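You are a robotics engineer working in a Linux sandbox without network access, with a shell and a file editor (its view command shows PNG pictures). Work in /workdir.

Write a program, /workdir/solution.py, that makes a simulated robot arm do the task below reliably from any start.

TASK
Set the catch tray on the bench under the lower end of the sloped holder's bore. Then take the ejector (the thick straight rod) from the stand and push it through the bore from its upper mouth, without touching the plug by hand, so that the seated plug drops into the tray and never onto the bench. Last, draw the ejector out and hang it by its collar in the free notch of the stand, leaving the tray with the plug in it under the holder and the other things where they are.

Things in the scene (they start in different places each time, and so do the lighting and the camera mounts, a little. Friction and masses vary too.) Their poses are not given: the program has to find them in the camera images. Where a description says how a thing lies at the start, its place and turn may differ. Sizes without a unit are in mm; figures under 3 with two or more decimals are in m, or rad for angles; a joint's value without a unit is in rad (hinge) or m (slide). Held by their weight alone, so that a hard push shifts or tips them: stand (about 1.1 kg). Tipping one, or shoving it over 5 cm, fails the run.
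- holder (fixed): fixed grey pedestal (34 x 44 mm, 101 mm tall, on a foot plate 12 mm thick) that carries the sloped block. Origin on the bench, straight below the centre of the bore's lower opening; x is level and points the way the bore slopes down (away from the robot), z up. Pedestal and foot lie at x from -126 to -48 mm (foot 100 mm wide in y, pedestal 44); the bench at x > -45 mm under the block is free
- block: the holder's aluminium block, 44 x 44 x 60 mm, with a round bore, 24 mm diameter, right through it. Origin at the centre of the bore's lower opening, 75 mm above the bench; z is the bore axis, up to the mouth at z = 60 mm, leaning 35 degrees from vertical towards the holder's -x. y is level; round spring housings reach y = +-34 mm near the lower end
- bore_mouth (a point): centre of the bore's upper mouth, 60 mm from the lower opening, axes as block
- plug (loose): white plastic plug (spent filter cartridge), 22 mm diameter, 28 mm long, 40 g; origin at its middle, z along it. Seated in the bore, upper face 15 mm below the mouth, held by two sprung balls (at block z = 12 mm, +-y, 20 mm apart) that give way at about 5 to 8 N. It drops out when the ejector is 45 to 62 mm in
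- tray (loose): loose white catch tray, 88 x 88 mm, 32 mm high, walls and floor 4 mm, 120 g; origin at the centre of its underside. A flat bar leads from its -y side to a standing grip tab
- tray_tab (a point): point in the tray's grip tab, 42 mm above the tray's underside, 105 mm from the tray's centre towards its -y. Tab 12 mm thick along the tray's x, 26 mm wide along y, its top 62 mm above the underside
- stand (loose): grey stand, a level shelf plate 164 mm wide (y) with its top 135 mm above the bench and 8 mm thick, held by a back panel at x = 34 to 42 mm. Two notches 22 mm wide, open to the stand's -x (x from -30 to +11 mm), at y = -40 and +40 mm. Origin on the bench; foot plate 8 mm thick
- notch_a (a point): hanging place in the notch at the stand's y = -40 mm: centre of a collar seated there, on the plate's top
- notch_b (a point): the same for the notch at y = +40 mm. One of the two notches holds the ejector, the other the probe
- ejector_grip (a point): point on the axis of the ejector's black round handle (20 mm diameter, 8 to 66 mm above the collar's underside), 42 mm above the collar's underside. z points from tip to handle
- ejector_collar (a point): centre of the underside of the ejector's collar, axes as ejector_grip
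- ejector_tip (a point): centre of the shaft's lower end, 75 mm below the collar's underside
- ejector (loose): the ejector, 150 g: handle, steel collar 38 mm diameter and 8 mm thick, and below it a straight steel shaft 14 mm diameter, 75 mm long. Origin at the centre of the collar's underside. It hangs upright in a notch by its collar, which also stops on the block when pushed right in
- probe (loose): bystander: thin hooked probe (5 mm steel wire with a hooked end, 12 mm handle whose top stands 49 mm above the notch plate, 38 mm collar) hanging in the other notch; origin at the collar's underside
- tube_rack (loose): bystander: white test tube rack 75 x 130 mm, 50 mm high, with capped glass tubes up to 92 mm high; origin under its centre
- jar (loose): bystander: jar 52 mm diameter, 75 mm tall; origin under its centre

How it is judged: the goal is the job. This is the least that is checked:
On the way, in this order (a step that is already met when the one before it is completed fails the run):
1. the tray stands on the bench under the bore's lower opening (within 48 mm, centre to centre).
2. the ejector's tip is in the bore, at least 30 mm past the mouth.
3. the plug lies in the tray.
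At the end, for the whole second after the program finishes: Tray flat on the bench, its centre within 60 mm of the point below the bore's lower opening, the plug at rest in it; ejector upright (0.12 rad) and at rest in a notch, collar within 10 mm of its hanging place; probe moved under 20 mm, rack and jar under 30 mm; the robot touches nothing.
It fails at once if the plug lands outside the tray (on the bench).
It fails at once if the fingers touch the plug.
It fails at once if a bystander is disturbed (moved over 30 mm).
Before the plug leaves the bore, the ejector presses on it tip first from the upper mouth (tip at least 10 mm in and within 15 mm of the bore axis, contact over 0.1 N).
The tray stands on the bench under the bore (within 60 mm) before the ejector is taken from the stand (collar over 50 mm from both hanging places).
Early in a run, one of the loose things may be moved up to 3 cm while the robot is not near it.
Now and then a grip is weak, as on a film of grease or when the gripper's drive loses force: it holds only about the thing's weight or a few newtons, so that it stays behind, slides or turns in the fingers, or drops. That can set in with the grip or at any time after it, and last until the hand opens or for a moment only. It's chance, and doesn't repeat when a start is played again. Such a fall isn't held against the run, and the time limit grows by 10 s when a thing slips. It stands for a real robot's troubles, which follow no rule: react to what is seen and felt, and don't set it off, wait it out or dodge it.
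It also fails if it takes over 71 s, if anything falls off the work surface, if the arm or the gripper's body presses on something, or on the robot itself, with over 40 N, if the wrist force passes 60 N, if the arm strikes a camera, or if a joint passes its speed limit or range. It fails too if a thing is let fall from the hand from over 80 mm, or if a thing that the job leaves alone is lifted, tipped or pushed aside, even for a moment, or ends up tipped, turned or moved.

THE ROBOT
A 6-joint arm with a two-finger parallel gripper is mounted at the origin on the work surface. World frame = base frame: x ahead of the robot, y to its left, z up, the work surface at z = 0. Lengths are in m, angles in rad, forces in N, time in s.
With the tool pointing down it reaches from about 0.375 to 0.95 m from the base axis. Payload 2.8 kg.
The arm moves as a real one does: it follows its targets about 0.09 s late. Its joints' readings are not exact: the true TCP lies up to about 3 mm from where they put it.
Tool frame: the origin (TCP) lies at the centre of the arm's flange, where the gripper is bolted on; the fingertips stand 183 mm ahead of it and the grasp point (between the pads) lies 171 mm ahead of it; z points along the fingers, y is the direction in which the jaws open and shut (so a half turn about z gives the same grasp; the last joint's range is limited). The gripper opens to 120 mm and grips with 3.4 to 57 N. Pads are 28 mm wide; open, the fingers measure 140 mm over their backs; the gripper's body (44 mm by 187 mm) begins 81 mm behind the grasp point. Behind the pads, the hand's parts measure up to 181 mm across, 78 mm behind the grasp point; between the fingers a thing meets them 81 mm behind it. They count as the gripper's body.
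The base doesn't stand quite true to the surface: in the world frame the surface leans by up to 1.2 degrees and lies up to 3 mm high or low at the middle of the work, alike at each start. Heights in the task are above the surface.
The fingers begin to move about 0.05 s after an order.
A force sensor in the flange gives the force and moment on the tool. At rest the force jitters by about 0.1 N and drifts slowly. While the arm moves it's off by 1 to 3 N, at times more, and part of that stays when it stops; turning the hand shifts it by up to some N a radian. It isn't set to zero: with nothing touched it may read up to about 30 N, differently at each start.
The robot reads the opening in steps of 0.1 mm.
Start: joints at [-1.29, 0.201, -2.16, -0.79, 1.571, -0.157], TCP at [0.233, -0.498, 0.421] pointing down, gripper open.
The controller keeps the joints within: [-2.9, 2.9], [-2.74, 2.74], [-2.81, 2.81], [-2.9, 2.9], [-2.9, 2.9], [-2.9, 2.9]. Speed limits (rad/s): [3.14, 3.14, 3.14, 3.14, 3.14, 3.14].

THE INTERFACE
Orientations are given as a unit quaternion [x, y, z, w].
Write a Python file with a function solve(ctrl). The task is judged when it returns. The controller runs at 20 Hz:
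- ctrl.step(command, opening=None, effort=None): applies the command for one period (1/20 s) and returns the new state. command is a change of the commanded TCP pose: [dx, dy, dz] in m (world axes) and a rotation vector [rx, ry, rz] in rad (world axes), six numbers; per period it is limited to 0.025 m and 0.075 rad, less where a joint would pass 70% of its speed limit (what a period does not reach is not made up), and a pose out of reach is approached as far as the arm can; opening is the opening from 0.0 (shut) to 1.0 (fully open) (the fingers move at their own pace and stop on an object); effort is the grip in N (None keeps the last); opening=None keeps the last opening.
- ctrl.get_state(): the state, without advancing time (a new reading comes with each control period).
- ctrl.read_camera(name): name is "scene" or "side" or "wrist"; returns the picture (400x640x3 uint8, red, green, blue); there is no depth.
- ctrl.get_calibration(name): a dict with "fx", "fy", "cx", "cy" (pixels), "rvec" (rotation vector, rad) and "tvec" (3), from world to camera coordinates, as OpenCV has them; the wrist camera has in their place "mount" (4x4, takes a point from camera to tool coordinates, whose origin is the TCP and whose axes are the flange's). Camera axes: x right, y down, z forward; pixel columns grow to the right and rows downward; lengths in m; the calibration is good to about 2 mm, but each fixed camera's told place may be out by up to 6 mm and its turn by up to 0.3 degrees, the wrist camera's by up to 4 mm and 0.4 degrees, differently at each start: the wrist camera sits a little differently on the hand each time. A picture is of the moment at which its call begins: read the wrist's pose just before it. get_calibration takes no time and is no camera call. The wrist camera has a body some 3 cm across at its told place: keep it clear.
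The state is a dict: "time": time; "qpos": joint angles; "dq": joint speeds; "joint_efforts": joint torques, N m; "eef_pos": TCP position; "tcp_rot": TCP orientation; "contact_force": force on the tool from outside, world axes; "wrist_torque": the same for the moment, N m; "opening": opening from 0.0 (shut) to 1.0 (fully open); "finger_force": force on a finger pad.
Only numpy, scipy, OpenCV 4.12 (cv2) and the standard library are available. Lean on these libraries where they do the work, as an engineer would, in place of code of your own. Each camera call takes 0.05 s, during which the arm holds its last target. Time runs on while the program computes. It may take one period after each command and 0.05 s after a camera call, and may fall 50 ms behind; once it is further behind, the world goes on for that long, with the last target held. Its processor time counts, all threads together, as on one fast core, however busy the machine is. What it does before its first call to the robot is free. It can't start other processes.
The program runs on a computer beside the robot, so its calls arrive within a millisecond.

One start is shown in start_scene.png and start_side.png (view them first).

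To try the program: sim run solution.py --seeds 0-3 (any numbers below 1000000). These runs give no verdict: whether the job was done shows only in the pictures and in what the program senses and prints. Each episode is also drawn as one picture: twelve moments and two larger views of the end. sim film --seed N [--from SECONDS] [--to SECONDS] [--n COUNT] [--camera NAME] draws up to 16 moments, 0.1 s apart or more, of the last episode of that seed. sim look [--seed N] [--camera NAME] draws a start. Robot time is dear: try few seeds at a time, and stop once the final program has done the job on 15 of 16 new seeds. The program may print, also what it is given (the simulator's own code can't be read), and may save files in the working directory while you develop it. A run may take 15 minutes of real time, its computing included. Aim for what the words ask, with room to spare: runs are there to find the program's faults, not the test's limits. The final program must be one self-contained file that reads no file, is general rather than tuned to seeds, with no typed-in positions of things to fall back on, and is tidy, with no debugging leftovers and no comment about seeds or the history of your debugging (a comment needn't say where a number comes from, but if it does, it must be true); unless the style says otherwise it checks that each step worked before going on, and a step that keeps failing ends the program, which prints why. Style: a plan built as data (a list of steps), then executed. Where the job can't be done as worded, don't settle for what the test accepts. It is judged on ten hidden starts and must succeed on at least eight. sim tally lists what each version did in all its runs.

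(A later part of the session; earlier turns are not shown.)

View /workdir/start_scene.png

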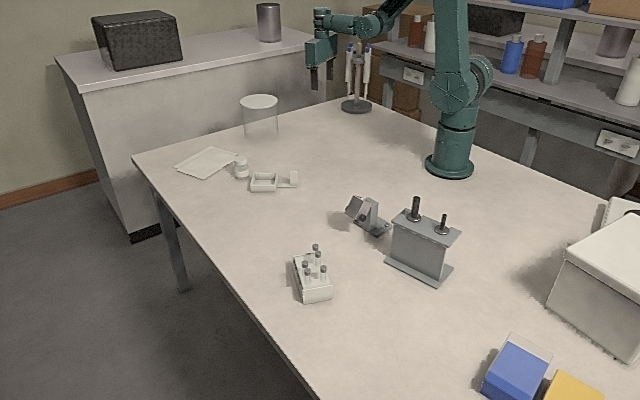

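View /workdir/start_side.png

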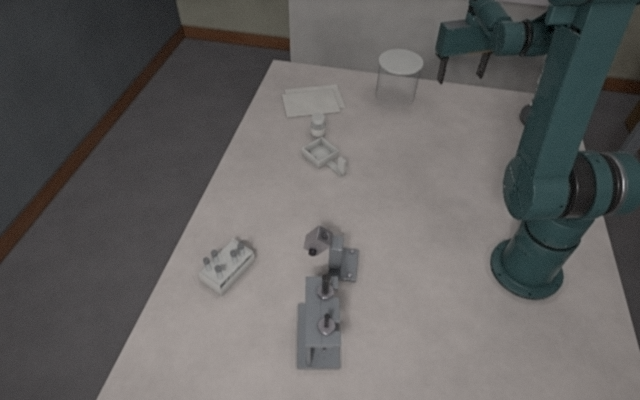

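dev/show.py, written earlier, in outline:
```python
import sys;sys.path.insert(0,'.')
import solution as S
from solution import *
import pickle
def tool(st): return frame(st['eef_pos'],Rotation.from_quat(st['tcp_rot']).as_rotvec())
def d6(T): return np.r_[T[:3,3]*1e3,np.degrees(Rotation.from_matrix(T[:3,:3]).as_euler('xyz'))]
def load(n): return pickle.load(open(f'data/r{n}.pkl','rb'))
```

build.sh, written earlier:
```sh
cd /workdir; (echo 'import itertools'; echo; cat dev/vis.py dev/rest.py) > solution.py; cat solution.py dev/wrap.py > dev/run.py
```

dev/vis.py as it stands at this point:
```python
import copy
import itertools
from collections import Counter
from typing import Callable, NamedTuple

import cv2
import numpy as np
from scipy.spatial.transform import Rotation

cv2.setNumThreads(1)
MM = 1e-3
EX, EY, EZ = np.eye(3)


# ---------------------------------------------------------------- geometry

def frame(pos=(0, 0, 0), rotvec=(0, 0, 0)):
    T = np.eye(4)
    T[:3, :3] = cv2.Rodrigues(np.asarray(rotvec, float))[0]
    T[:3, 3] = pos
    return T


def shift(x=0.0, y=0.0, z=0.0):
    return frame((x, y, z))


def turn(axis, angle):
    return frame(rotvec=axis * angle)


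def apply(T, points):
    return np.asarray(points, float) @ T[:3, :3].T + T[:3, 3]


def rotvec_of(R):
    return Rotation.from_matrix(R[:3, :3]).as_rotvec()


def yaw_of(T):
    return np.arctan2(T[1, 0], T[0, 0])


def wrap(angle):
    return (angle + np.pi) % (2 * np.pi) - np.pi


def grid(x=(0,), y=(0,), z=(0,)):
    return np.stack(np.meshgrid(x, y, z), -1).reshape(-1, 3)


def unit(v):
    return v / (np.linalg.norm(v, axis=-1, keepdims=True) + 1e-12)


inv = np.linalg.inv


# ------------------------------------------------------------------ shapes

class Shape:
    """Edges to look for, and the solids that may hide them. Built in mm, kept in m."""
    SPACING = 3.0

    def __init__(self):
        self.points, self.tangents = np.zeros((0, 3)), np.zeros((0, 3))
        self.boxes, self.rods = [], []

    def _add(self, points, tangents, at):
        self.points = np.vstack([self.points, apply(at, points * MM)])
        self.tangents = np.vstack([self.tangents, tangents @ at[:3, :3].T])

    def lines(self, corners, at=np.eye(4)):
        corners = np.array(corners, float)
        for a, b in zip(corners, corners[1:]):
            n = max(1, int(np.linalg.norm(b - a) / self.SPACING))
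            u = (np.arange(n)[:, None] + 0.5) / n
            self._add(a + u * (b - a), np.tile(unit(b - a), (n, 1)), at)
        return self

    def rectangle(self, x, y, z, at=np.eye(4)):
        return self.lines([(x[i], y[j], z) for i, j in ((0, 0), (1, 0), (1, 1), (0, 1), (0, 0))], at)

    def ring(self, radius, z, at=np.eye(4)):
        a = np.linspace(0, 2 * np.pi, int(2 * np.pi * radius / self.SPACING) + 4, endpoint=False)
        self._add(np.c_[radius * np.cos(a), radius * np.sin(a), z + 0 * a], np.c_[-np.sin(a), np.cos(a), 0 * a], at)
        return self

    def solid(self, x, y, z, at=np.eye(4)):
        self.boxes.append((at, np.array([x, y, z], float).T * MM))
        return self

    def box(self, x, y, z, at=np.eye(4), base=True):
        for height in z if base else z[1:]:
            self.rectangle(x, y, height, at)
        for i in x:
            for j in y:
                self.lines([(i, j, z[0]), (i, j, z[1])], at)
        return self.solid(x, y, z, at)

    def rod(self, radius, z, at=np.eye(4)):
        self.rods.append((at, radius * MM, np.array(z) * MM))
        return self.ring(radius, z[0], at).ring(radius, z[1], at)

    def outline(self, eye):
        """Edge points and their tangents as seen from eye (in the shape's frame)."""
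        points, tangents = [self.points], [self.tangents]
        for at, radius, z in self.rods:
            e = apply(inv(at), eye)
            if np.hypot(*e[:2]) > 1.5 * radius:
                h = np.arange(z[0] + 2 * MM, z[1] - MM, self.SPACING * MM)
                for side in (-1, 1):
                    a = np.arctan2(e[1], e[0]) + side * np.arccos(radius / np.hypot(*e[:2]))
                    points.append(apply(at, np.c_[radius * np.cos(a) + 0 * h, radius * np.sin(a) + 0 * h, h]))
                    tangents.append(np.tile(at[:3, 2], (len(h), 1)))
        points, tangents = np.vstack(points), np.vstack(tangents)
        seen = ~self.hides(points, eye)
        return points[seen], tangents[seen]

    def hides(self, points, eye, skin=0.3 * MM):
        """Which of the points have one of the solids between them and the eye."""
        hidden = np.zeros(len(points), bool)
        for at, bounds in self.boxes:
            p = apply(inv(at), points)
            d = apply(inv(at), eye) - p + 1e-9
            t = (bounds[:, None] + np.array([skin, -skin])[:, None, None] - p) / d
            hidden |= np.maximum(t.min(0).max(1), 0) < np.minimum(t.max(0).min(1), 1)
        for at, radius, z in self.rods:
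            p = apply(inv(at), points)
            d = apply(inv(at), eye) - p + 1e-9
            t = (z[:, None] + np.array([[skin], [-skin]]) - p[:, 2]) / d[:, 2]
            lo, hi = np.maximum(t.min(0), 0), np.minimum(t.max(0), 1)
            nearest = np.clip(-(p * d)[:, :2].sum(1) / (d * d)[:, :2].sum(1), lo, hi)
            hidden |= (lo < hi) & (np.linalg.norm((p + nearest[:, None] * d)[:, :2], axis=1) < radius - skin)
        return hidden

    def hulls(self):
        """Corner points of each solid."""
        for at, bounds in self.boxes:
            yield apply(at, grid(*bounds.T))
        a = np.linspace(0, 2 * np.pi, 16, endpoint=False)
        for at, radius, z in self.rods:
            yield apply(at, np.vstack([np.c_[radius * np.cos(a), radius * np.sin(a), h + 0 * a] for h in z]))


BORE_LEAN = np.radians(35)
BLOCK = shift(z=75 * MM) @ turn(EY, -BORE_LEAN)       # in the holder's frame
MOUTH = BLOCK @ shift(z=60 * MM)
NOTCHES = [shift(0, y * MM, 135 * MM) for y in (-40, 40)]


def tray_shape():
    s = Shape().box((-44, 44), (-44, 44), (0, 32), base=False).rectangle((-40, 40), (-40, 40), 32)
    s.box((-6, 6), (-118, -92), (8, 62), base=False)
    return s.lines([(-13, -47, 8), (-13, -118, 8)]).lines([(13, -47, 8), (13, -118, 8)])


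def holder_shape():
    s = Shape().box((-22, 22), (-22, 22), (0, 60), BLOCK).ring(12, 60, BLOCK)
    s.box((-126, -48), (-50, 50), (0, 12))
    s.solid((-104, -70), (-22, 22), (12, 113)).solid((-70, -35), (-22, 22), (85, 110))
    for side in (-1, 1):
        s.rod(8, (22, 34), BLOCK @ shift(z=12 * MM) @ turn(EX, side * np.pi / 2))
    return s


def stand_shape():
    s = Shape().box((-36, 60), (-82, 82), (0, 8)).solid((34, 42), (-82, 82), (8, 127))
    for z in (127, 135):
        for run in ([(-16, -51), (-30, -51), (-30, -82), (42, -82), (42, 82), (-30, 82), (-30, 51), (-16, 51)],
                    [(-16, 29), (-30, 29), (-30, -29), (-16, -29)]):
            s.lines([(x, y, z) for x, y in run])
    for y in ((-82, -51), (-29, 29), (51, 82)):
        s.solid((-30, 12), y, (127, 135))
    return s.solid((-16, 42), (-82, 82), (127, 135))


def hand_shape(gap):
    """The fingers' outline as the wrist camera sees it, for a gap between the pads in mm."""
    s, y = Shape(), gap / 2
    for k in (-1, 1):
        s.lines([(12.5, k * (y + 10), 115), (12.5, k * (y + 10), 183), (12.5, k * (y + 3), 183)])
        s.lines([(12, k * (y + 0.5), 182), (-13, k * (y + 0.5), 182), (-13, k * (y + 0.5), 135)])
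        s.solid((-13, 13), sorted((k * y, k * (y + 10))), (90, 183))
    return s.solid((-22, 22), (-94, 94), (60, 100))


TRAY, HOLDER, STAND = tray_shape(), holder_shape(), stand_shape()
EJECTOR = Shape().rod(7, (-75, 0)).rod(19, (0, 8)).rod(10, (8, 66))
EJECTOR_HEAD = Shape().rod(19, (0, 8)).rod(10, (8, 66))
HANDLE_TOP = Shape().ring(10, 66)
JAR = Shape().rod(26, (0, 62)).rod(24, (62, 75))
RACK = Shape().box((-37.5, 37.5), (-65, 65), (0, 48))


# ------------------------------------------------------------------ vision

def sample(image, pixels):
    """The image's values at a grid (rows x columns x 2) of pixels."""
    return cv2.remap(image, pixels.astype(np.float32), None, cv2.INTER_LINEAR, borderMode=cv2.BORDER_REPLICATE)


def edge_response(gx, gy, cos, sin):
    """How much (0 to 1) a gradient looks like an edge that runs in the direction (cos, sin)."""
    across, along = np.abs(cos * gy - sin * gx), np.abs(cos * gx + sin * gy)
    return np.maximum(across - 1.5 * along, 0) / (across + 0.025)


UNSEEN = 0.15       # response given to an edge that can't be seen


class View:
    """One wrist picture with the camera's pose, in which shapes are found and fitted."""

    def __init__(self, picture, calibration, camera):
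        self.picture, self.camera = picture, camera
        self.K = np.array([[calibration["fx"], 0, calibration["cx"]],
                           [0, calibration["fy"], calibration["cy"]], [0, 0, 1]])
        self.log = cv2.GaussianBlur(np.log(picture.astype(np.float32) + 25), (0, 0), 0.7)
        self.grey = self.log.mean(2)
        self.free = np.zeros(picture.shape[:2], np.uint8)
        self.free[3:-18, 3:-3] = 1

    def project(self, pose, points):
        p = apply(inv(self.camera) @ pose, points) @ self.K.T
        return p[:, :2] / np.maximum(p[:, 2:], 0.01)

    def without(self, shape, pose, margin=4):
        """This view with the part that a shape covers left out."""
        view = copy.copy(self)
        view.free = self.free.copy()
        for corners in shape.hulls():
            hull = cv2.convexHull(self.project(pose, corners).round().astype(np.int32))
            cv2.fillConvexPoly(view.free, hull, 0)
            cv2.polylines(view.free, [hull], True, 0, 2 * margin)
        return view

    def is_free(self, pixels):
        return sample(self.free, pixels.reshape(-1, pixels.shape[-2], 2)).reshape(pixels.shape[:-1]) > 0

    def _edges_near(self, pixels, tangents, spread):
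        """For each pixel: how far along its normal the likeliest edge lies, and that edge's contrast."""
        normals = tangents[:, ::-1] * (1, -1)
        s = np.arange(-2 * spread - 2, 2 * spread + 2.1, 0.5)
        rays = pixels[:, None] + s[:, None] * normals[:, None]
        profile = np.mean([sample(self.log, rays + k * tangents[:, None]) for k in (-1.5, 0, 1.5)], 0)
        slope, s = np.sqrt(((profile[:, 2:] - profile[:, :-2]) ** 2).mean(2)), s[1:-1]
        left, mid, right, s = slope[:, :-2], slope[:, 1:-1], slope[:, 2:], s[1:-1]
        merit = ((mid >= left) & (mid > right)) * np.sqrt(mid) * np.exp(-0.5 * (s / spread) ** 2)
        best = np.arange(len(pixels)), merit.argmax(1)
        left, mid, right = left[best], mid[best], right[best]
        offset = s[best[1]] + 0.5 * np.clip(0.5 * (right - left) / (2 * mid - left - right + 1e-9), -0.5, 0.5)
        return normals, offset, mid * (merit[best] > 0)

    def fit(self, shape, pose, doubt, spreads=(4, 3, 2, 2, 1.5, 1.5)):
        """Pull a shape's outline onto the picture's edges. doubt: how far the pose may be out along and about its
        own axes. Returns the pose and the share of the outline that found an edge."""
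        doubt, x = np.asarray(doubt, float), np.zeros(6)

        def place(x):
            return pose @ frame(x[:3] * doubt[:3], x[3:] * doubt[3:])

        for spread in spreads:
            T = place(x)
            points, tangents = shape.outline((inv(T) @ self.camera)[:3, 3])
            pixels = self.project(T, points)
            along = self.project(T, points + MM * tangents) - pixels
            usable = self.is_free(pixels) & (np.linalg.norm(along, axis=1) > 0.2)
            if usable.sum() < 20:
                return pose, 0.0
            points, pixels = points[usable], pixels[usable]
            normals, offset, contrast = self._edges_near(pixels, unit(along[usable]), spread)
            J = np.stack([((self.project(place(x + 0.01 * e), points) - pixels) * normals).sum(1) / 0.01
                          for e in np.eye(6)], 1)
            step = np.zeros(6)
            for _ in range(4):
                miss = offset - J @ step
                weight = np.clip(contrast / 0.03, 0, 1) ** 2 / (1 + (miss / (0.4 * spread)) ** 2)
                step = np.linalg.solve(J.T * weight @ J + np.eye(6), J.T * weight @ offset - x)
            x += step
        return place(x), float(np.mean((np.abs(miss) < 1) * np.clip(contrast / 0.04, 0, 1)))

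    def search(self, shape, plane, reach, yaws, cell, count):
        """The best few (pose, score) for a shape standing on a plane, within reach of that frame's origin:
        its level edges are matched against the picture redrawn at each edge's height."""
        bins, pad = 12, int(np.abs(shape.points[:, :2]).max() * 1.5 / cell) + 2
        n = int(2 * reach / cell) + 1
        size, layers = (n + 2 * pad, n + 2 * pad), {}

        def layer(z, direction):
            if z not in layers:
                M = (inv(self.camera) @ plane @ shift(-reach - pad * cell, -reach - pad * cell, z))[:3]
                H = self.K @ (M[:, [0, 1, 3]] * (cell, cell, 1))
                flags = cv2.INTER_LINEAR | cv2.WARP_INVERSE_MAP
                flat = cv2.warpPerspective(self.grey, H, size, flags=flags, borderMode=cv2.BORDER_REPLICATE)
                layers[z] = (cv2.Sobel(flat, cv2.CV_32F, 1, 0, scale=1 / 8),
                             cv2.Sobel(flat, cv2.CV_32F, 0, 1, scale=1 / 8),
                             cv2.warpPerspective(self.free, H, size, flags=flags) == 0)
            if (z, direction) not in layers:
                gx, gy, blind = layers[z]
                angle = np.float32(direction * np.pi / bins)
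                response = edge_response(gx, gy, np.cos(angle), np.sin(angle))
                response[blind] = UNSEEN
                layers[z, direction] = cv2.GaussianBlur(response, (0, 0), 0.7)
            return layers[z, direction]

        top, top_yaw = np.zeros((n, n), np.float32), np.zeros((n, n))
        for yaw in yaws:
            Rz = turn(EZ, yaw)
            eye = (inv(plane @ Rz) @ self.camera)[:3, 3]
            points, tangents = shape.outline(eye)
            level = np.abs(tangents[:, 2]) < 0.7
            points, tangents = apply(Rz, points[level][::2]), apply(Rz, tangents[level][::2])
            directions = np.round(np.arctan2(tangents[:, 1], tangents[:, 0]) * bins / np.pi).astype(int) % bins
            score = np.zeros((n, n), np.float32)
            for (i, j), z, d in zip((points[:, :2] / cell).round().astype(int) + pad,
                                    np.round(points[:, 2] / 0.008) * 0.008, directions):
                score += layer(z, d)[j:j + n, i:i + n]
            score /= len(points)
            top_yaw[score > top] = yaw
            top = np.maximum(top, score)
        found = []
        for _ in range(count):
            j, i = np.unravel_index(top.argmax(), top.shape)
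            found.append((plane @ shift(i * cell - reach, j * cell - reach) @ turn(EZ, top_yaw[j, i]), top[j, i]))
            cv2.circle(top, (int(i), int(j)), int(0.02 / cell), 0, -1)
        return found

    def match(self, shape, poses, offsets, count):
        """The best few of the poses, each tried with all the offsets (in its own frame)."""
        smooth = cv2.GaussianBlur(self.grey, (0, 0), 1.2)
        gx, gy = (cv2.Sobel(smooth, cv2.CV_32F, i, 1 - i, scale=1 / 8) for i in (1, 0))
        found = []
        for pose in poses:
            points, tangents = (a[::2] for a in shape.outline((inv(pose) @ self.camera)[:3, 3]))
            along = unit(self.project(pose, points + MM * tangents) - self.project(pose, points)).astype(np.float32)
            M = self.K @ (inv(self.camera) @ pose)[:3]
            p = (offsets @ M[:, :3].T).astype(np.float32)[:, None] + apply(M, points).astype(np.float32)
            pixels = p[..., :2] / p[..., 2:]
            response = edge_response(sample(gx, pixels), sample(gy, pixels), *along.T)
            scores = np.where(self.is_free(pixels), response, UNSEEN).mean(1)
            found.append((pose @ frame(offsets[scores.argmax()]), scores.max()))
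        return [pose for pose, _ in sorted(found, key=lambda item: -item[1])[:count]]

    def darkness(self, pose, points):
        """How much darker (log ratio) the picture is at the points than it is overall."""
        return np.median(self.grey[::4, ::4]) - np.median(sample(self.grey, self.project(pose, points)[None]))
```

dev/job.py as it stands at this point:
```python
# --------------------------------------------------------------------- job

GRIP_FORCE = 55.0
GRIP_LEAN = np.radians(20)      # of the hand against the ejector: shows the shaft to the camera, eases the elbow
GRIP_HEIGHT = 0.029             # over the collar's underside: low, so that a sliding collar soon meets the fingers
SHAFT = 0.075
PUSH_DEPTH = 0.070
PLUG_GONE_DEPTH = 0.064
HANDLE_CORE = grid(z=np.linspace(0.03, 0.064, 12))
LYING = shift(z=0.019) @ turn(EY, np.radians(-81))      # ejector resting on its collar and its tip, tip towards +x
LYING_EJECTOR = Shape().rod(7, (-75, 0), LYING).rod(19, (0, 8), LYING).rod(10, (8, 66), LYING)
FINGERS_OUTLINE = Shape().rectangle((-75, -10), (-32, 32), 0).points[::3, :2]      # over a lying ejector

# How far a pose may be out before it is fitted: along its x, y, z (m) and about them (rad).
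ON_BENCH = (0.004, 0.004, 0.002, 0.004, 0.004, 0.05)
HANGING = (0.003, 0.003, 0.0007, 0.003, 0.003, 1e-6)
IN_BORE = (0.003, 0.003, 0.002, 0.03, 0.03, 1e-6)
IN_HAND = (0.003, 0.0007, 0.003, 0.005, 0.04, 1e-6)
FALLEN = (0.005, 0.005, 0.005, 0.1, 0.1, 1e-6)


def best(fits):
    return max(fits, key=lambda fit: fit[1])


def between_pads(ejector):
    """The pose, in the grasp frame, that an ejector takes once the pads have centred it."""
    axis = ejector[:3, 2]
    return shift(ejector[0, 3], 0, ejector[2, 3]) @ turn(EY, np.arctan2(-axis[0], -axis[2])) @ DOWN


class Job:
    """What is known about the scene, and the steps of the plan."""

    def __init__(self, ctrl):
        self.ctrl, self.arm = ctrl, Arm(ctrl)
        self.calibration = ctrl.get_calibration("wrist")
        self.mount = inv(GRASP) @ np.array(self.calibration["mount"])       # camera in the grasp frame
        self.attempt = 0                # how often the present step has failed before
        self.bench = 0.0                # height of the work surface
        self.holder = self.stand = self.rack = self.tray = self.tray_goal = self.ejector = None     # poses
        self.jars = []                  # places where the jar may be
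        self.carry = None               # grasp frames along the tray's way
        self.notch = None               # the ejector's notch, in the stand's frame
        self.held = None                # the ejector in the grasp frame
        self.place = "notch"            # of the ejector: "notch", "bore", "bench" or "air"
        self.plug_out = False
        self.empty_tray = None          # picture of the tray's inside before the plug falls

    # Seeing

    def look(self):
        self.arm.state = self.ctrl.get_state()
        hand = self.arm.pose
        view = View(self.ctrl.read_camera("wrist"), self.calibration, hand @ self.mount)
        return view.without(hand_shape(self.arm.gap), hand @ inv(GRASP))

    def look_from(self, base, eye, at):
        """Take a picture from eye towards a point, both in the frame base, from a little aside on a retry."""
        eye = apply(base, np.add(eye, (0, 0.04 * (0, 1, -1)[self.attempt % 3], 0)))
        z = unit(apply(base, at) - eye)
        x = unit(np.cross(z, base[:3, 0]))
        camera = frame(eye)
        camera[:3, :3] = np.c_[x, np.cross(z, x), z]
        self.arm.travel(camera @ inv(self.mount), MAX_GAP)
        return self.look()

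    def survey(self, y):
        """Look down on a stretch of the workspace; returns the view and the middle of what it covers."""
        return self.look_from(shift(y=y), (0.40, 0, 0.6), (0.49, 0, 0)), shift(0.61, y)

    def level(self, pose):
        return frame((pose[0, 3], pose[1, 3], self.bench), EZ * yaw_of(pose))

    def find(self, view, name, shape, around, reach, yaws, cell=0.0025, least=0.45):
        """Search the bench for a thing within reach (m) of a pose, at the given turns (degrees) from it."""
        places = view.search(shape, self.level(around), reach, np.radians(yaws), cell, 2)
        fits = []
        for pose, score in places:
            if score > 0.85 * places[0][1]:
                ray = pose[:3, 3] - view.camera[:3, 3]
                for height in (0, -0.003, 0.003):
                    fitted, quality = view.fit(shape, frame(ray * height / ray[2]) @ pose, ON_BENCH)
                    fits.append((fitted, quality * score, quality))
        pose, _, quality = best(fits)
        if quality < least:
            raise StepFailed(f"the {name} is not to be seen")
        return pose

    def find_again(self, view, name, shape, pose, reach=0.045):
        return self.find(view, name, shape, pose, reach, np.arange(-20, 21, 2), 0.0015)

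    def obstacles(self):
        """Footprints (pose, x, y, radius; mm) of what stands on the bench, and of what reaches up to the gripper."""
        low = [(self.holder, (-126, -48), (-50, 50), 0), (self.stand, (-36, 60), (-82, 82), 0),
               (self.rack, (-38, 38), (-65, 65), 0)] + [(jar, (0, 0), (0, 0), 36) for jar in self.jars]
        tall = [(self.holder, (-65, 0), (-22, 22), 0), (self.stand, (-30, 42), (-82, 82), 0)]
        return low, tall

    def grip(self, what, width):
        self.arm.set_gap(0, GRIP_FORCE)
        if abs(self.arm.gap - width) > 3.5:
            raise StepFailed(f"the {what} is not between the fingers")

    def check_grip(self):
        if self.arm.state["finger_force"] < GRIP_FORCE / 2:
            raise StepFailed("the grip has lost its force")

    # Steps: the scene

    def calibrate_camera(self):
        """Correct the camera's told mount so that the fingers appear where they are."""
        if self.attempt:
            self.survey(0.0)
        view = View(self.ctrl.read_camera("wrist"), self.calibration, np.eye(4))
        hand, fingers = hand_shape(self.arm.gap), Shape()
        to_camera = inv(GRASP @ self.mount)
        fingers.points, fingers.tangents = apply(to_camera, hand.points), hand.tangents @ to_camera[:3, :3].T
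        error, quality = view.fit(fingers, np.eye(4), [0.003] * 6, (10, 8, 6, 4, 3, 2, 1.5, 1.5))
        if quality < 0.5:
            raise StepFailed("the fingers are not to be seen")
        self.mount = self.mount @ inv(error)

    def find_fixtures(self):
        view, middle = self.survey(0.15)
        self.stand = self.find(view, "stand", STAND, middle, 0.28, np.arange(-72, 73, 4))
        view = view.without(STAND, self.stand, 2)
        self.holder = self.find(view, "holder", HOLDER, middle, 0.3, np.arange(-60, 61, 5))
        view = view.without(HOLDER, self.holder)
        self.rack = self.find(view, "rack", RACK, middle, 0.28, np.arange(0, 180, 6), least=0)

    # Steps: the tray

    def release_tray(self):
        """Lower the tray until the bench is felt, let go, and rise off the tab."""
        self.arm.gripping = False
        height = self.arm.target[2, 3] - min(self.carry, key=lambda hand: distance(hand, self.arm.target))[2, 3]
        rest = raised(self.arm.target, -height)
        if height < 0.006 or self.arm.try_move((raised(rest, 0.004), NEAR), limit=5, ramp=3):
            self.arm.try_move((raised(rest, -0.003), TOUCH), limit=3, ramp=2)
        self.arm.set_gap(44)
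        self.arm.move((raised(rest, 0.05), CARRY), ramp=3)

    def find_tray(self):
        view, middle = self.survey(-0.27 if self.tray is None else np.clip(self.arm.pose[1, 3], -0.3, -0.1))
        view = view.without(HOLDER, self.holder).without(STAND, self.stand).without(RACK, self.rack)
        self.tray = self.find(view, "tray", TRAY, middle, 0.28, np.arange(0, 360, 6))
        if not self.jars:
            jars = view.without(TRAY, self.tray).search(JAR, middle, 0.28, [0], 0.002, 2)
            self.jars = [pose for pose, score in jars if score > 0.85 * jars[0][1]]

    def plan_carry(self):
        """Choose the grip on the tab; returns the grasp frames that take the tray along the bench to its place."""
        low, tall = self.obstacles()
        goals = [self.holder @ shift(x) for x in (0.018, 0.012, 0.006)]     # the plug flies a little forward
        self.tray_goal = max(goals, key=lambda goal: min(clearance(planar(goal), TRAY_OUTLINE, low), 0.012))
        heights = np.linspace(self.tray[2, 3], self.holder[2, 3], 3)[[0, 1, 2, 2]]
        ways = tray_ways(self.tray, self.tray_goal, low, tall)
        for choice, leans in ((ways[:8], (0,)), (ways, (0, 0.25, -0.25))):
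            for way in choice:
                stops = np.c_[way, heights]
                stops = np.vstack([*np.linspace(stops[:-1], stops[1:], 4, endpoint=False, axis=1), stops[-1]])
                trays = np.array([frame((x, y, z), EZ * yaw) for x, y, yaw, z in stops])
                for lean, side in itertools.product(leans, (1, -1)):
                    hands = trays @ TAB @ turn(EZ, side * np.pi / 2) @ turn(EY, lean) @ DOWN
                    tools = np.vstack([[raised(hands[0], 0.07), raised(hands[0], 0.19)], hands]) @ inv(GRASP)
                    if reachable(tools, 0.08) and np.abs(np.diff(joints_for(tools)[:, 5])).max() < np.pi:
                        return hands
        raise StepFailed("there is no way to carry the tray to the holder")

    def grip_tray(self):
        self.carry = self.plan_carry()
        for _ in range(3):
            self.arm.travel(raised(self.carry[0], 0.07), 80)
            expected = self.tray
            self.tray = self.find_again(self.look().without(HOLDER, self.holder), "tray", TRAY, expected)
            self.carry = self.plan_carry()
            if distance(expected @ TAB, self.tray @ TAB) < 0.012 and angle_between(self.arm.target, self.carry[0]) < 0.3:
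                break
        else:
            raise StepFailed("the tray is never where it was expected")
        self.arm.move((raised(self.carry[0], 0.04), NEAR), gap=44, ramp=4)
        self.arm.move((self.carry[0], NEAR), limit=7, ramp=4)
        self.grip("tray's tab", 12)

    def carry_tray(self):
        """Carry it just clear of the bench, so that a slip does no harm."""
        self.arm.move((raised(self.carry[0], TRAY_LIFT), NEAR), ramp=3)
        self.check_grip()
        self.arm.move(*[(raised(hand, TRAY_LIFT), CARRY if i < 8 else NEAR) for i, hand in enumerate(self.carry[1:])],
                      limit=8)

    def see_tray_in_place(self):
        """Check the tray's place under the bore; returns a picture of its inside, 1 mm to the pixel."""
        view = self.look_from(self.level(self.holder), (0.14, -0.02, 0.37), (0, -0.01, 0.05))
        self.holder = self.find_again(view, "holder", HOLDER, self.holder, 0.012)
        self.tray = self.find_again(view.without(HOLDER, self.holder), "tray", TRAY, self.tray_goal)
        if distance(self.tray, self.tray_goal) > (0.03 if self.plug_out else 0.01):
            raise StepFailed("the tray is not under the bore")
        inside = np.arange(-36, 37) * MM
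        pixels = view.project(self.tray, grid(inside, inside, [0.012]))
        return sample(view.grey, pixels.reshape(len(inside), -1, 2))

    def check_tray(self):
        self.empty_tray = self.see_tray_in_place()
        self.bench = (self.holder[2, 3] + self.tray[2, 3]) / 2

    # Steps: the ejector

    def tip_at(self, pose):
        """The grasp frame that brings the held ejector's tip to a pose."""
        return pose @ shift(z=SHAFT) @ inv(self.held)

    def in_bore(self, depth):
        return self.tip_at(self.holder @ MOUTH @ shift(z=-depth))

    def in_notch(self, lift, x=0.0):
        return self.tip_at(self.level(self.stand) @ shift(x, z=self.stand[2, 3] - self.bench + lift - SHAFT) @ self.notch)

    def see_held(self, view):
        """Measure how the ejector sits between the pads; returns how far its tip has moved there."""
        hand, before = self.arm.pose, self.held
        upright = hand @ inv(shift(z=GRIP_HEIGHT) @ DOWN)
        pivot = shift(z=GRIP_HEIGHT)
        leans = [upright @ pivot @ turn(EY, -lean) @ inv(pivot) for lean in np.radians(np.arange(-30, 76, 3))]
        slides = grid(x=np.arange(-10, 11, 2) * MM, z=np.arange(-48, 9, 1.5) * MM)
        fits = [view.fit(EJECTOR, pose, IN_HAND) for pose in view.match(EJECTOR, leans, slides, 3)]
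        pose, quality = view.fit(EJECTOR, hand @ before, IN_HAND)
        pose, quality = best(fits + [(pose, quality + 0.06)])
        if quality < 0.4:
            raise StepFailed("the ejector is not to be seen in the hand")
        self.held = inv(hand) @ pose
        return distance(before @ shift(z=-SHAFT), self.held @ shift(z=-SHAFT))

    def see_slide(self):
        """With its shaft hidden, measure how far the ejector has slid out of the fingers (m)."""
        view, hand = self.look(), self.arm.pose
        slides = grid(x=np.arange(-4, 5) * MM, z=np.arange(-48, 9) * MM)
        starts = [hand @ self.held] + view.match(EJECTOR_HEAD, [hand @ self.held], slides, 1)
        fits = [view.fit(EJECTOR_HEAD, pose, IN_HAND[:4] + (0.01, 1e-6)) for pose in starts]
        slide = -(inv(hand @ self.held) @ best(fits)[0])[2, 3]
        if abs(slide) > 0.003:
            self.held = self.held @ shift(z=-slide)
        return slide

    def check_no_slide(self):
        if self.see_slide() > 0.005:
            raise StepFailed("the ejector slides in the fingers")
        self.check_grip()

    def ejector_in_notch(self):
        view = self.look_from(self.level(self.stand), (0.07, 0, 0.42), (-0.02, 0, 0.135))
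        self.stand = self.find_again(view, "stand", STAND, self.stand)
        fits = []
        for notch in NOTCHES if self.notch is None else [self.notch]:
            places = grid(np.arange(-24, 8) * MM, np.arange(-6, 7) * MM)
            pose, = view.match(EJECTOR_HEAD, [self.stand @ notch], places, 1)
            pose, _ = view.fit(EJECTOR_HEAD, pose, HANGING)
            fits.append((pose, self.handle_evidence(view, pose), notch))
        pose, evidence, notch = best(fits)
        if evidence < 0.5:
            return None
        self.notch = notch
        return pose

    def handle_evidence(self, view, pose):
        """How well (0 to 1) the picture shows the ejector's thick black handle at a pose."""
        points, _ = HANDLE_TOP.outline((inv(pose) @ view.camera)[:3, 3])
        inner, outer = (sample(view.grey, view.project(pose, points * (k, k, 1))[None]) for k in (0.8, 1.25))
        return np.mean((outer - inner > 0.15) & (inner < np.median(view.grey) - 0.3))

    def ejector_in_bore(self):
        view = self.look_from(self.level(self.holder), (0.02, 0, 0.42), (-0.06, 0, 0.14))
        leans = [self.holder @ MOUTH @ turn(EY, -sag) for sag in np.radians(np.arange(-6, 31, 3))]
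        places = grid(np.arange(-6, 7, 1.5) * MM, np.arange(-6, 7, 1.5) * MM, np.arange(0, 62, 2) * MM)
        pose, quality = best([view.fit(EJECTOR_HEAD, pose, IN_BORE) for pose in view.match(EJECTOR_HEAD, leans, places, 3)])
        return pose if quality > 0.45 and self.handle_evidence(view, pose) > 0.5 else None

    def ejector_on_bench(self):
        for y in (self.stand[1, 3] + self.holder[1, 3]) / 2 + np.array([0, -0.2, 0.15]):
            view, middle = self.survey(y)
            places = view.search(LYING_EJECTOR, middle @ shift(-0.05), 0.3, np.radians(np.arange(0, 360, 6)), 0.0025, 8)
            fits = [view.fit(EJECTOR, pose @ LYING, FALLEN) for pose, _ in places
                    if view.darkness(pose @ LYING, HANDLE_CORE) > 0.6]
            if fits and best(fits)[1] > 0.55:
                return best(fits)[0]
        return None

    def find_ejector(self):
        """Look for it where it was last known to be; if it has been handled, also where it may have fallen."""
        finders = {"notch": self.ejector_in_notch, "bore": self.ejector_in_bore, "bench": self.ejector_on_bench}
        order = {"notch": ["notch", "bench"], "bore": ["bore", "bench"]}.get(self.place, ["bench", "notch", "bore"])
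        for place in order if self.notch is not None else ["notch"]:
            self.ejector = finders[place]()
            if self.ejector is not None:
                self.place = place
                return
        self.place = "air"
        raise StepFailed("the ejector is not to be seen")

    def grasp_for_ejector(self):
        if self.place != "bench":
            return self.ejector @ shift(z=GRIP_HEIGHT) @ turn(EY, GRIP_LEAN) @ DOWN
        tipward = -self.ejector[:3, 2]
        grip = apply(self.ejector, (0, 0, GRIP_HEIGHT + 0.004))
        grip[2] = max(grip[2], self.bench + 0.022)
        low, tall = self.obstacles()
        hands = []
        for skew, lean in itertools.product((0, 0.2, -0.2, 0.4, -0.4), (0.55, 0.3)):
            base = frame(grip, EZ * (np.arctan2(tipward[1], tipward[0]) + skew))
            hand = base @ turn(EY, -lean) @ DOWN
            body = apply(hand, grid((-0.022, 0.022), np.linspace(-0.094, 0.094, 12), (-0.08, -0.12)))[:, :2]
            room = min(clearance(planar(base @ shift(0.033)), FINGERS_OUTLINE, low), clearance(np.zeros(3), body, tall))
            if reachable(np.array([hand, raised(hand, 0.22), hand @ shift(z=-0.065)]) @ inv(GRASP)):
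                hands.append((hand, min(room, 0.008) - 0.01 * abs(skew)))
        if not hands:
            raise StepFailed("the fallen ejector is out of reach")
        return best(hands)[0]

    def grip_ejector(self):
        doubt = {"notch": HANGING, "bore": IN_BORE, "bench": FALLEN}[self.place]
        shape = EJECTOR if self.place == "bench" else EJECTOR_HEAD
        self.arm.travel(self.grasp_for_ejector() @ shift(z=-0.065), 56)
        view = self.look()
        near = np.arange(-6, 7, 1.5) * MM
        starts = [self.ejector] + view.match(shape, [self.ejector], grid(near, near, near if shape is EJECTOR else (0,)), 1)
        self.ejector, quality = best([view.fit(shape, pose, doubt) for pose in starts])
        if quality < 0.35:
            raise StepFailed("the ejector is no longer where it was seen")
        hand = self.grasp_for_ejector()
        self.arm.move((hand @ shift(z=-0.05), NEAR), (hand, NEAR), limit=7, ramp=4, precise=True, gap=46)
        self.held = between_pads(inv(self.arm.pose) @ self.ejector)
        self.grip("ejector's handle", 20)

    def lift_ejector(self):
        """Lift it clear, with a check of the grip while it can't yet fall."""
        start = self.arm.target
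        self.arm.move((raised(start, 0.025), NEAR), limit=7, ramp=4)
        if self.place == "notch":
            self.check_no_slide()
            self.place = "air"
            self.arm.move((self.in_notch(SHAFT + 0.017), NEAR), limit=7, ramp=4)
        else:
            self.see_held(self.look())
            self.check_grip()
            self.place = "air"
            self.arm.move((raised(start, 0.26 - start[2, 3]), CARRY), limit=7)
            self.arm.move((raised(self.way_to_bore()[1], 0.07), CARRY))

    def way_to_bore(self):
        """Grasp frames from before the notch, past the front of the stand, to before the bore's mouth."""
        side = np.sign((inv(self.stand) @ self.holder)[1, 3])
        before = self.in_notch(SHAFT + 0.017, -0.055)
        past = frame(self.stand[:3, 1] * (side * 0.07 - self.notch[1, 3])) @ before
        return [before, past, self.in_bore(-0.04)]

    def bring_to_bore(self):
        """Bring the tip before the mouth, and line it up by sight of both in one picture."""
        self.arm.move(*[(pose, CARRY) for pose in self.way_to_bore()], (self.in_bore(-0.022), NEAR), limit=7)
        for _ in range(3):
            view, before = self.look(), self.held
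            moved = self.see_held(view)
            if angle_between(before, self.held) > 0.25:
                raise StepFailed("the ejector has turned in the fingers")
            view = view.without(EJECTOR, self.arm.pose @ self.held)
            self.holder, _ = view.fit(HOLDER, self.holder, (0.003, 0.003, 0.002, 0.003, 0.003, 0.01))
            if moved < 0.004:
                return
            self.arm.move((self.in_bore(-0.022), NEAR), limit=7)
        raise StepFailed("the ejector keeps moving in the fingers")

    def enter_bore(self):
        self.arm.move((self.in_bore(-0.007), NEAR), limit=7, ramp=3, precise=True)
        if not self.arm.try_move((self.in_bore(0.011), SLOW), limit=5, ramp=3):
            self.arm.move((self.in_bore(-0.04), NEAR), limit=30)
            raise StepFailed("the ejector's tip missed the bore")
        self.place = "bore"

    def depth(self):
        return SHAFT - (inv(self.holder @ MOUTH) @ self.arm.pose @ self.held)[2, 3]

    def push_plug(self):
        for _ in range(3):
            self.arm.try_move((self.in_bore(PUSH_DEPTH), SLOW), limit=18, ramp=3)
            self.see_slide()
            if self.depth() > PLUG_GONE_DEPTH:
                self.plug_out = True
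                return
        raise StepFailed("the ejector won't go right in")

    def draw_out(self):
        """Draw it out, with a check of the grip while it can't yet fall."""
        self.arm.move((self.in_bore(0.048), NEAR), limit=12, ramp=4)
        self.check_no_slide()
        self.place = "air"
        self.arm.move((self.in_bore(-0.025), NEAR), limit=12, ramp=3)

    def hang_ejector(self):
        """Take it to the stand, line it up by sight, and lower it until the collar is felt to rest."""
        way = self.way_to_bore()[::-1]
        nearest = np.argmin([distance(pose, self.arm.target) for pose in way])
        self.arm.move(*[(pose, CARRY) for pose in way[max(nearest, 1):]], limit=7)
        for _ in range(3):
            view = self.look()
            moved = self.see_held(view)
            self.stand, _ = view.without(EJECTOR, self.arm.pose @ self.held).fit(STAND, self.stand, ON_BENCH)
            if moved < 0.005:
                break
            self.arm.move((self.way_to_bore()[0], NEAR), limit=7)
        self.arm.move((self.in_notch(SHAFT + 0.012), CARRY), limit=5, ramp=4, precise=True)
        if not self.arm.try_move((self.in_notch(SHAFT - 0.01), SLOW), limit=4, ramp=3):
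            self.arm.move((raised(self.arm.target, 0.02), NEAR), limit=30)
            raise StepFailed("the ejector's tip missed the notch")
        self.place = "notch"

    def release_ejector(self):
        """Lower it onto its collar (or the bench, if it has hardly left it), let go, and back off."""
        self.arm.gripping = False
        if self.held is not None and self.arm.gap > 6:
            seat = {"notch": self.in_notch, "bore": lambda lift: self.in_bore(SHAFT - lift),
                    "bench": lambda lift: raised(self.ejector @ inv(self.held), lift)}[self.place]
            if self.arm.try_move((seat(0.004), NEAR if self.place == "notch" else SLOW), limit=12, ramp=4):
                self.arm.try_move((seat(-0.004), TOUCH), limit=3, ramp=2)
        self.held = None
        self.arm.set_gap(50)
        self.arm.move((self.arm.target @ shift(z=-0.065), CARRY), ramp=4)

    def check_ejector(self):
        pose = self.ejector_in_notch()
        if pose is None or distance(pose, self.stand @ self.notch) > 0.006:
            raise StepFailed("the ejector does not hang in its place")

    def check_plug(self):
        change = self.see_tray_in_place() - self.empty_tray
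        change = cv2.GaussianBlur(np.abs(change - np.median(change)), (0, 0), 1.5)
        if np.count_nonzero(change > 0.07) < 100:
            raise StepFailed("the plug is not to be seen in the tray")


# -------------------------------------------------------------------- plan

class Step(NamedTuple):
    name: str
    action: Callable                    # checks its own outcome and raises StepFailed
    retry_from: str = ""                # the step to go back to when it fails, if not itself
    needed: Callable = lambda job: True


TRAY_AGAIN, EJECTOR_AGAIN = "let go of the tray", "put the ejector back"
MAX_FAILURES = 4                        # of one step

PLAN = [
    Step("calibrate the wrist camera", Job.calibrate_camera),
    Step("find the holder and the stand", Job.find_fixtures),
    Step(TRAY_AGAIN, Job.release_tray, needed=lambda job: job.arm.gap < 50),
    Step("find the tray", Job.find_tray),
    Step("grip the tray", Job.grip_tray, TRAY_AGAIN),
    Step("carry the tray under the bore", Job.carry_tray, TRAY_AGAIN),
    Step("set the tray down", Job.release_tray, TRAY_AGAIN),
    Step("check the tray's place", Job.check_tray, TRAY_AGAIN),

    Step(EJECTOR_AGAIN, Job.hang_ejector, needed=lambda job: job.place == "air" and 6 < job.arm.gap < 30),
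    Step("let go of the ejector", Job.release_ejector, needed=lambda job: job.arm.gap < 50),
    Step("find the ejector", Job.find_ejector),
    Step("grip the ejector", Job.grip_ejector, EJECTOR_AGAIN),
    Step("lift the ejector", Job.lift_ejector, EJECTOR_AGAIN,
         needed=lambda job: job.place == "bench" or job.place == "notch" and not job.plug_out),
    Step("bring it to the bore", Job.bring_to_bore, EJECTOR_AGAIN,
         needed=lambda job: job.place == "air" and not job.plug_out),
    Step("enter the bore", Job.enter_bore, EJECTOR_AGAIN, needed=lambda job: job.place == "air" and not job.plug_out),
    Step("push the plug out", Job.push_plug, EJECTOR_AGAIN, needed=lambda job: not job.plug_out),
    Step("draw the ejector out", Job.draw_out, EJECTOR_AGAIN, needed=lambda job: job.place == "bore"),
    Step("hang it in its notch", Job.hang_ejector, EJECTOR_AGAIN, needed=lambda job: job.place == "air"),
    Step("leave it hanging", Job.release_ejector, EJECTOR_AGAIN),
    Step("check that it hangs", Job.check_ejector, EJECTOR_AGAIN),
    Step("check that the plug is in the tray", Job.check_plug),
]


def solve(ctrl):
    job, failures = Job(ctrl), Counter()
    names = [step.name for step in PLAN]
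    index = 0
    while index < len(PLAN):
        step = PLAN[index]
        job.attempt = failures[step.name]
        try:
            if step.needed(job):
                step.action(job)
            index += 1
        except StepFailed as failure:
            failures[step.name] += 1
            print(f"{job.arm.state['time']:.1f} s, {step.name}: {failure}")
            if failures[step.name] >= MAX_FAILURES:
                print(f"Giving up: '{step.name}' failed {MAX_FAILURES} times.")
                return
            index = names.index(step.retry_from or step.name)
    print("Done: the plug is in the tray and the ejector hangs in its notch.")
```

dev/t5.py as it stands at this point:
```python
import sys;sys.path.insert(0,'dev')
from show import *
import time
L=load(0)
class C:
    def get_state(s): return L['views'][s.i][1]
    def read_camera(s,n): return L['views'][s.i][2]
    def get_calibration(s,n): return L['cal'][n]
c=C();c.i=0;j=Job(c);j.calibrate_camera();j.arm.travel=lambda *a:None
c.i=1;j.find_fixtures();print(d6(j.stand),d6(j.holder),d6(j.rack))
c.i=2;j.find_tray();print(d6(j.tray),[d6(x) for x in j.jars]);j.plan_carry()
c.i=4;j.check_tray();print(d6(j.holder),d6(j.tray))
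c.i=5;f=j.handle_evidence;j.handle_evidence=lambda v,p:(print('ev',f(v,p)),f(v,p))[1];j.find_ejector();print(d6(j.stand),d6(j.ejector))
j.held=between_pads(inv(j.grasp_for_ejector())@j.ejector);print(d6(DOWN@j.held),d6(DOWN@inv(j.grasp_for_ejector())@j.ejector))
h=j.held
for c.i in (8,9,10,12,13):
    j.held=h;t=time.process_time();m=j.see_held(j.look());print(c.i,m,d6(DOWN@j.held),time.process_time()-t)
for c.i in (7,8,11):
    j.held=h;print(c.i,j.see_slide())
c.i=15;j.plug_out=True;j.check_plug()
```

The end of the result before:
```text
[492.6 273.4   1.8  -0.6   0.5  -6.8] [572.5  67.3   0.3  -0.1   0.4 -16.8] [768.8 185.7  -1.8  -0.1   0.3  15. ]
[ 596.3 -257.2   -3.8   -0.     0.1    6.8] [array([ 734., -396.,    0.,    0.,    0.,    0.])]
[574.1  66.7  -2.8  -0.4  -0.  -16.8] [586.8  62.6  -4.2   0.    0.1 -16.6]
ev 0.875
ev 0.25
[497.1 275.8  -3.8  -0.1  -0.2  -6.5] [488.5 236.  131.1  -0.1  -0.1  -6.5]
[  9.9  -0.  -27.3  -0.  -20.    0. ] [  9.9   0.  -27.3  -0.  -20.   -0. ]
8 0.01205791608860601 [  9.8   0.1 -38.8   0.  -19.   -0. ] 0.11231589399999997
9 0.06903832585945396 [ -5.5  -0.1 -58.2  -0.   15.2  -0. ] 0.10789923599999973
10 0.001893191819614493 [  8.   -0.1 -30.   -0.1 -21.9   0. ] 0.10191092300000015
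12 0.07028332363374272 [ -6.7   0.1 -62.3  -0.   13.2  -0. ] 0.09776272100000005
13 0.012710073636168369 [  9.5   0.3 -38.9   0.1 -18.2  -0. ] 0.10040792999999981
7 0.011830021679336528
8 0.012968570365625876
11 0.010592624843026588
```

```bash
cd /workdir; cat > dev/t6.py <<'E'
import sys;sys.path.insert(0,'dev')
from show import *
L=load(0);ims=[]
H=DOWN@frame((.0098,0,-.0388),EY*np.radians(-19))
for i in (8,9,11,12):
    n,st,pic,cur=L['views'][i];v=View(pic,L['cal']['wrist'],L['mount']);v=v.without(hand_shape(st['opening']*120),inv(GRASP))
    im=(255*(pic[...,::-1]/255.)**.6).astype(np.uint8);im[v.free==0,0]+=40;Z=4
    im=cv2.resize(im,None,fx=Z,fy=Z,interpolation=cv2.INTER_CUBIC)
    for u in v.project(H,EJECTOR.outline((inv(H)@v.camera)[:3,3])[0]): cv2.circle(im,tuple(((u+.5)*Z-.5).round().astype(int).tolist()),1,(0,0,255),-1)
    ims.append(im[110*Z:,230*Z:350*Z])
cv2.imwrite('m.png',np.hstack(ims))
E
python3 dev/t6.py
```

View /workdir/m.png

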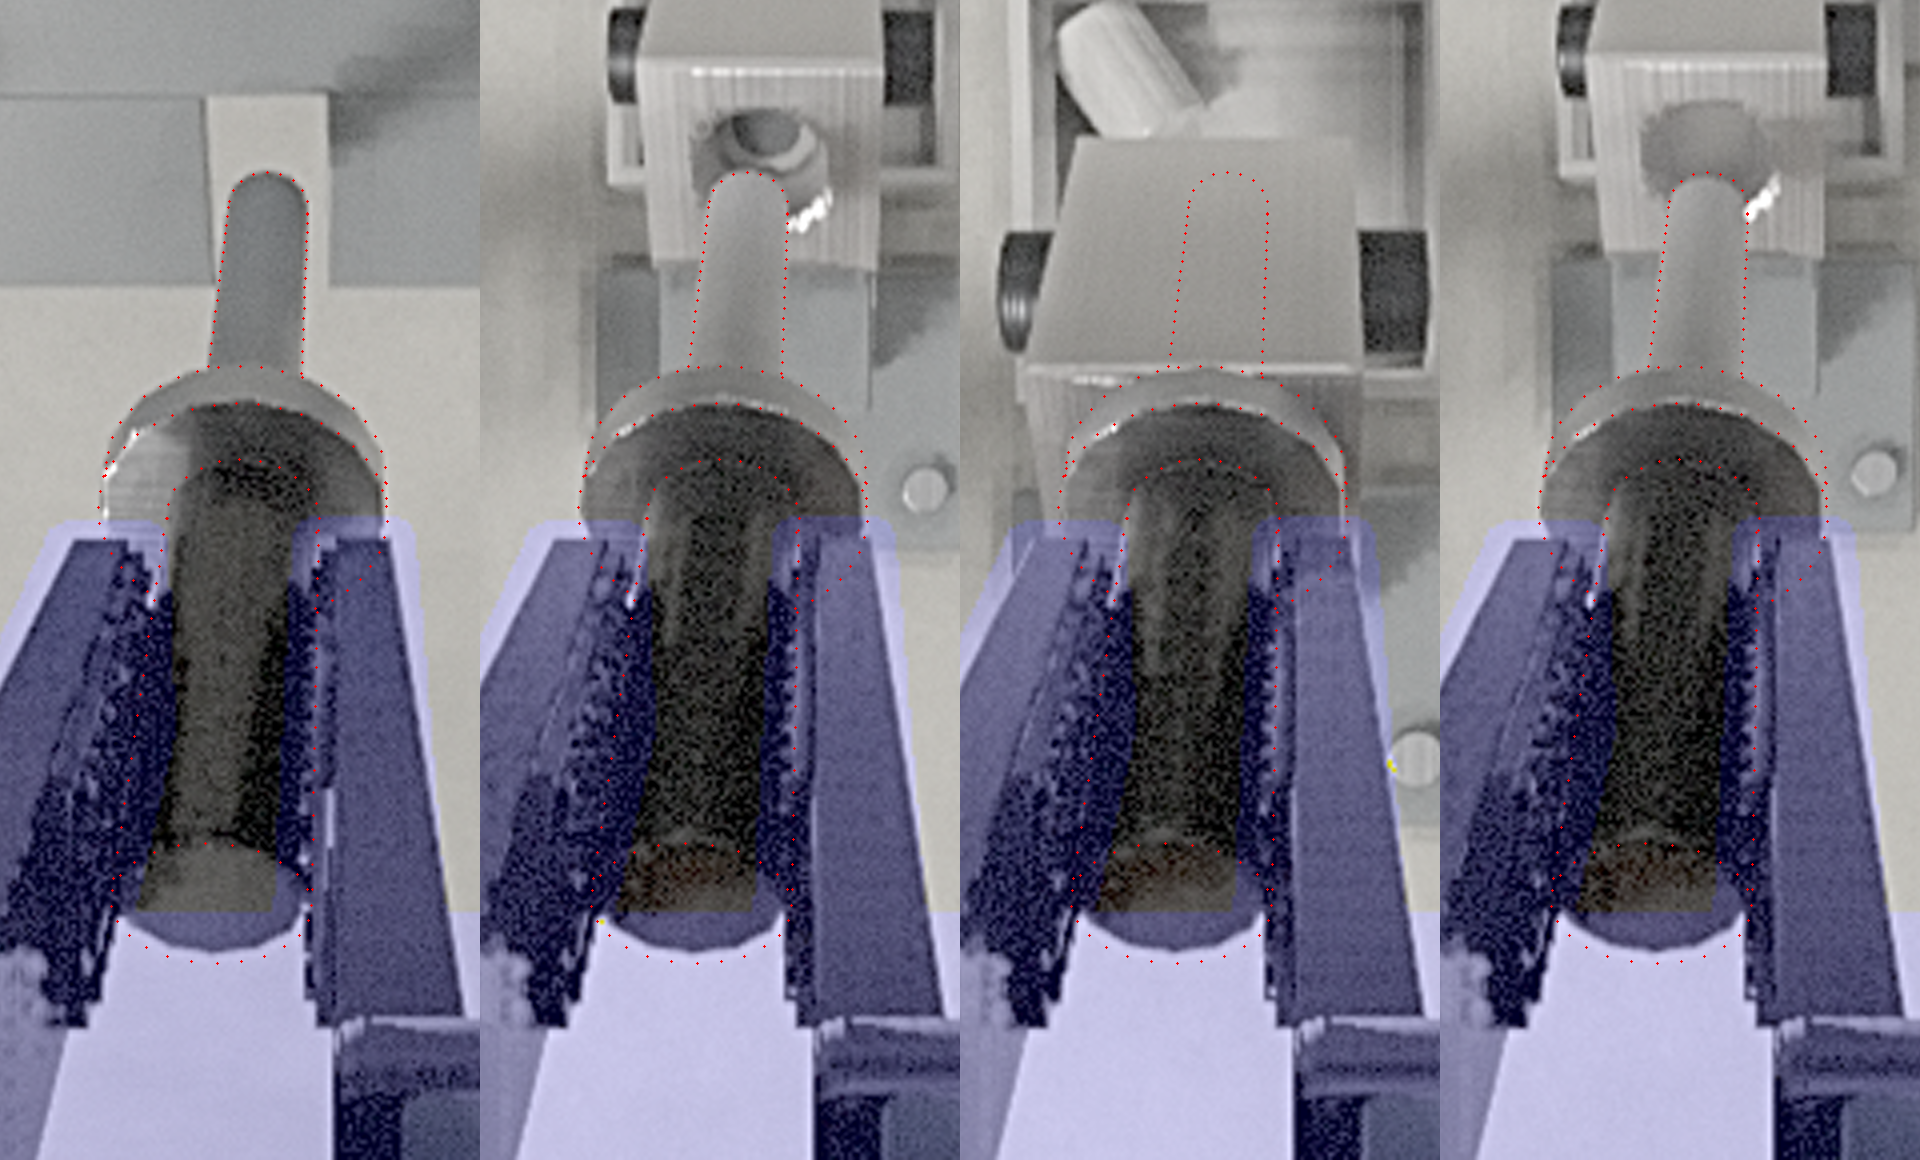

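```bash
cd /workdir; python3 - <<'E'
s=open('dev/vis.py').read()
s=s.replace('''(90, 183))
    return s.solid((-22, 22), (-94, 94), (60, 100))''','''(90, 183))
        s.solid((-14, 14), sorted((k * (y + 2), k * (y + 40))), (80, 114))
    return s''')
s=s.replace("rod(10, (8, 66))","rod(10, (8, 65))").replace("ring(10, 66)","ring(10, 65)")
s=s.replace('''    def match(self, shape, poses, offsets, count):
        """The best few of the poses, each tried with all the offsets (in its own frame)."""''','''    def match(self, shape, poses, offsets, count, bonus=None):
        """The best few of the poses, each tried with all the offsets (in its own frame).
        bonus(pose, offsets) adds other evidence to the scores."""''')
s=s.replace('''UNSEEN).mean(1)
''','''UNSEEN).mean(1)
            if bonus:
                scores += bonus(pose, offsets)
''')
open('dev/vis.py','w').write(s)
j=open('dev/job.py').read()
a=j.index('    def see_held');b=j.index('    def ejector_in_notch')
j=j[:a]+'''    def see_held(self, view, shaft_seen=True):
        """Measure how the ejector sits between the pads; returns how far its tip has moved there."""
        hand, before = self.arm.pose, self.held
        line = view.project(hand, grid(x=np.arange(6, -45, -0.25) * MM))
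        line = line[view.is_free(line) | (line[:, 1] < 340)]
        red, green, _ = sample(cv2.blur(view.picture, (7, 1)), line[None])[0].T.astype(float)
        black = (green < 0.45 * np.median(view.picture[::4, ::4, 1])) & (green - red < 12)
        end_row = line[np.cumsum(black - 0.5).argmax(), 1]

        def handle_ends_there(pose, offsets=grid()):
            rim = view.project(pose, (offsets[:, None] + HANDLE_TOP.points).reshape(-1, 3))[:, 1]
            miss = np.minimum(rim.reshape(len(offsets), -1).max(1), line[-1, 1]) - end_row
            return 0.3 * np.exp(-(miss / 5) ** 2)

        if shaft_seen:
            shape, doubt = EJECTOR, IN_HAND
            leans = [hand @ inv(grasp_at(lean)) for lean in np.radians(np.arange(-30, 76, 3))]
        else:
            shape, doubt, leans = EJECTOR_HEAD, IN_HAND[:4] + (0.005, 1e-6), [hand @ before]
        slides = grid(x=np.arange(-10, 11, 2) * MM, z=np.arange(-48, 9, 1.5) * MM)
        fits = [view.fit(shape, pose, doubt, (2, 1.5, 1.5, 1.5))
                for pose in [hand @ before] + view.match(shape, leans, slides, 3, handle_ends_there)]
        pose, quality = best([(pose, quality + handle_ends_there(pose)[0] + 0.08 * (i == 0))
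                              for i, (pose, quality) in enumerate(fits)])
        if quality < 0.45:
            raise StepFailed("the ejector is not to be seen in the hand")
        self.held = between_pads(inv(hand) @ pose)
        return distance(before @ shift(z=-SHAFT), self.held @ shift(z=-SHAFT))

    def check_no_slide(self):
        if self.see_held(self.look(), shaft_seen=False) > 0.005:
            raise StepFailed("the ejector slides in the fingers")
        self.check_grip()

'''+j[b:]
j=j.replace("            self.see_slide()\n","            self.see_held(self.look(), shaft_seen=False)\n")
j=j.replace("self.ejector @ shift(z=GRIP_HEIGHT) @ turn(EY, GRIP_LEAN) @ DOWN","self.ejector @ grasp_at(GRIP_LEAN)")
j=j.replace('''def between_pads''','''def grasp_at(lean):
    """The grasp frame in the ejector's frame."""
    return shift(z=GRIP_HEIGHT) @ turn(EY, lean) @ DOWN


def between_pads''').replace("rod(10, (8, 66), LYING)","rod(10, (8, 65), LYING)")
open('dev/job.py','w').write(j)
t=open('dev/t5.py').read()
t=t.replace("h=j.held\n","h0=j.held\nfor h in (h0,DOWN@frame((.0098,0,-.0388),EY*np.radians(-19))):\n").replace("for c.i in (8,9","  for c.i in (8,9").replace("for c.i in (7,8","  for c.i in (7,8").replace("j.see_slide())","j.see_held(j.look(),False),d6(DOWN@j.held))")
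open('dev/t5.py','w').write(t)
E
sh dev/build.sh; python3 dev/t5.py
```

```text
[492.6 273.4   1.8  -0.6   0.5  -6.8] [572.5  67.3   0.3  -0.1   0.4 -16.8] [768.8 185.7  -1.8  -0.1   0.3  15. ]
[ 596.3 -257.2   -3.8   -0.     0.1    6.8] [array([ 734., -396.,    0.,    0.,    0.,    0.])]
[574.1  66.7  -2.8  -0.4  -0.  -16.8] [586.8  62.6  -4.2   0.    0.1 -16.6]
ev 1.0
ev 0.20833333333333334
[497.1 275.8  -3.8  -0.1  -0.2  -6.5] [488.5 236.  131.   -0.2  -0.1  -6.5]
[  9.9  -0.  -27.3  -0.  -20.    0. ] [  9.9   0.  -27.3  -0.  -20.    0. ]
8 0.013348736798921622 [  9.4  -0.  -40.2  -0.  -19.2   0. ] 0.11052527500000009
9 0.013622353943259915 [  9.2  -0.  -40.7  -0.  -19.6   0. ] 0.10982374199999967
10 0.013571820036597626 [  9.3  -0.  -40.6  -0.  -19.7   0. ] 0.10419488599999971
12 0.014377958733854246 [  8.8  -0.  -40.9  -0.  -18.8   0. ] 0.10313027399999974
13 0.013863326261134389 [  9.1  -0.  -40.3  -0.  -18.6   0. ] 0.10341637799999992
7 0.012962168501719554 [  9.7  -0.  -40.2  -0.  -20.    0. ]
8 0.013353563306310498 [  9.4  -0.  -40.6  -0.  -20.    0. ]
11 0.0147466379045941 [  8.5  -0.  -41.9  -0.  -20.    0. ]
8 0.0011296056816518794 [  9.5  -0.  -40.   -0.  -19.1   0. ] 0.10138240899999973
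9 0.0014171231849411455 [  9.3  -0.  -40.4  -0.  -19.5   0. ] 0.10464921099999991
10 0.0014183435495770745 [  9.3  -0.  -40.4  -0.  -19.6   0. ] 0.11432167599999987
12 0.002425813097582904 [  8.8  -0.  -40.8  -0.  -18.8   0. ] 0.112248825
13 0.0017821477882301135 [  9.1  -0.  -40.1  -0.  -18.7   0. ] 0.11284221400000005
7 0.0007814365146608996 [  9.7  -0.  -39.5  -0.  -19.    0. ]
8 0.0012901908916067308 [  9.4  -0.  -40.   -0.  -18.9   0. ]
11 0.0021467196696815178 [  8.8  -0.  -40.7  -0.  -19.    0. ]
```

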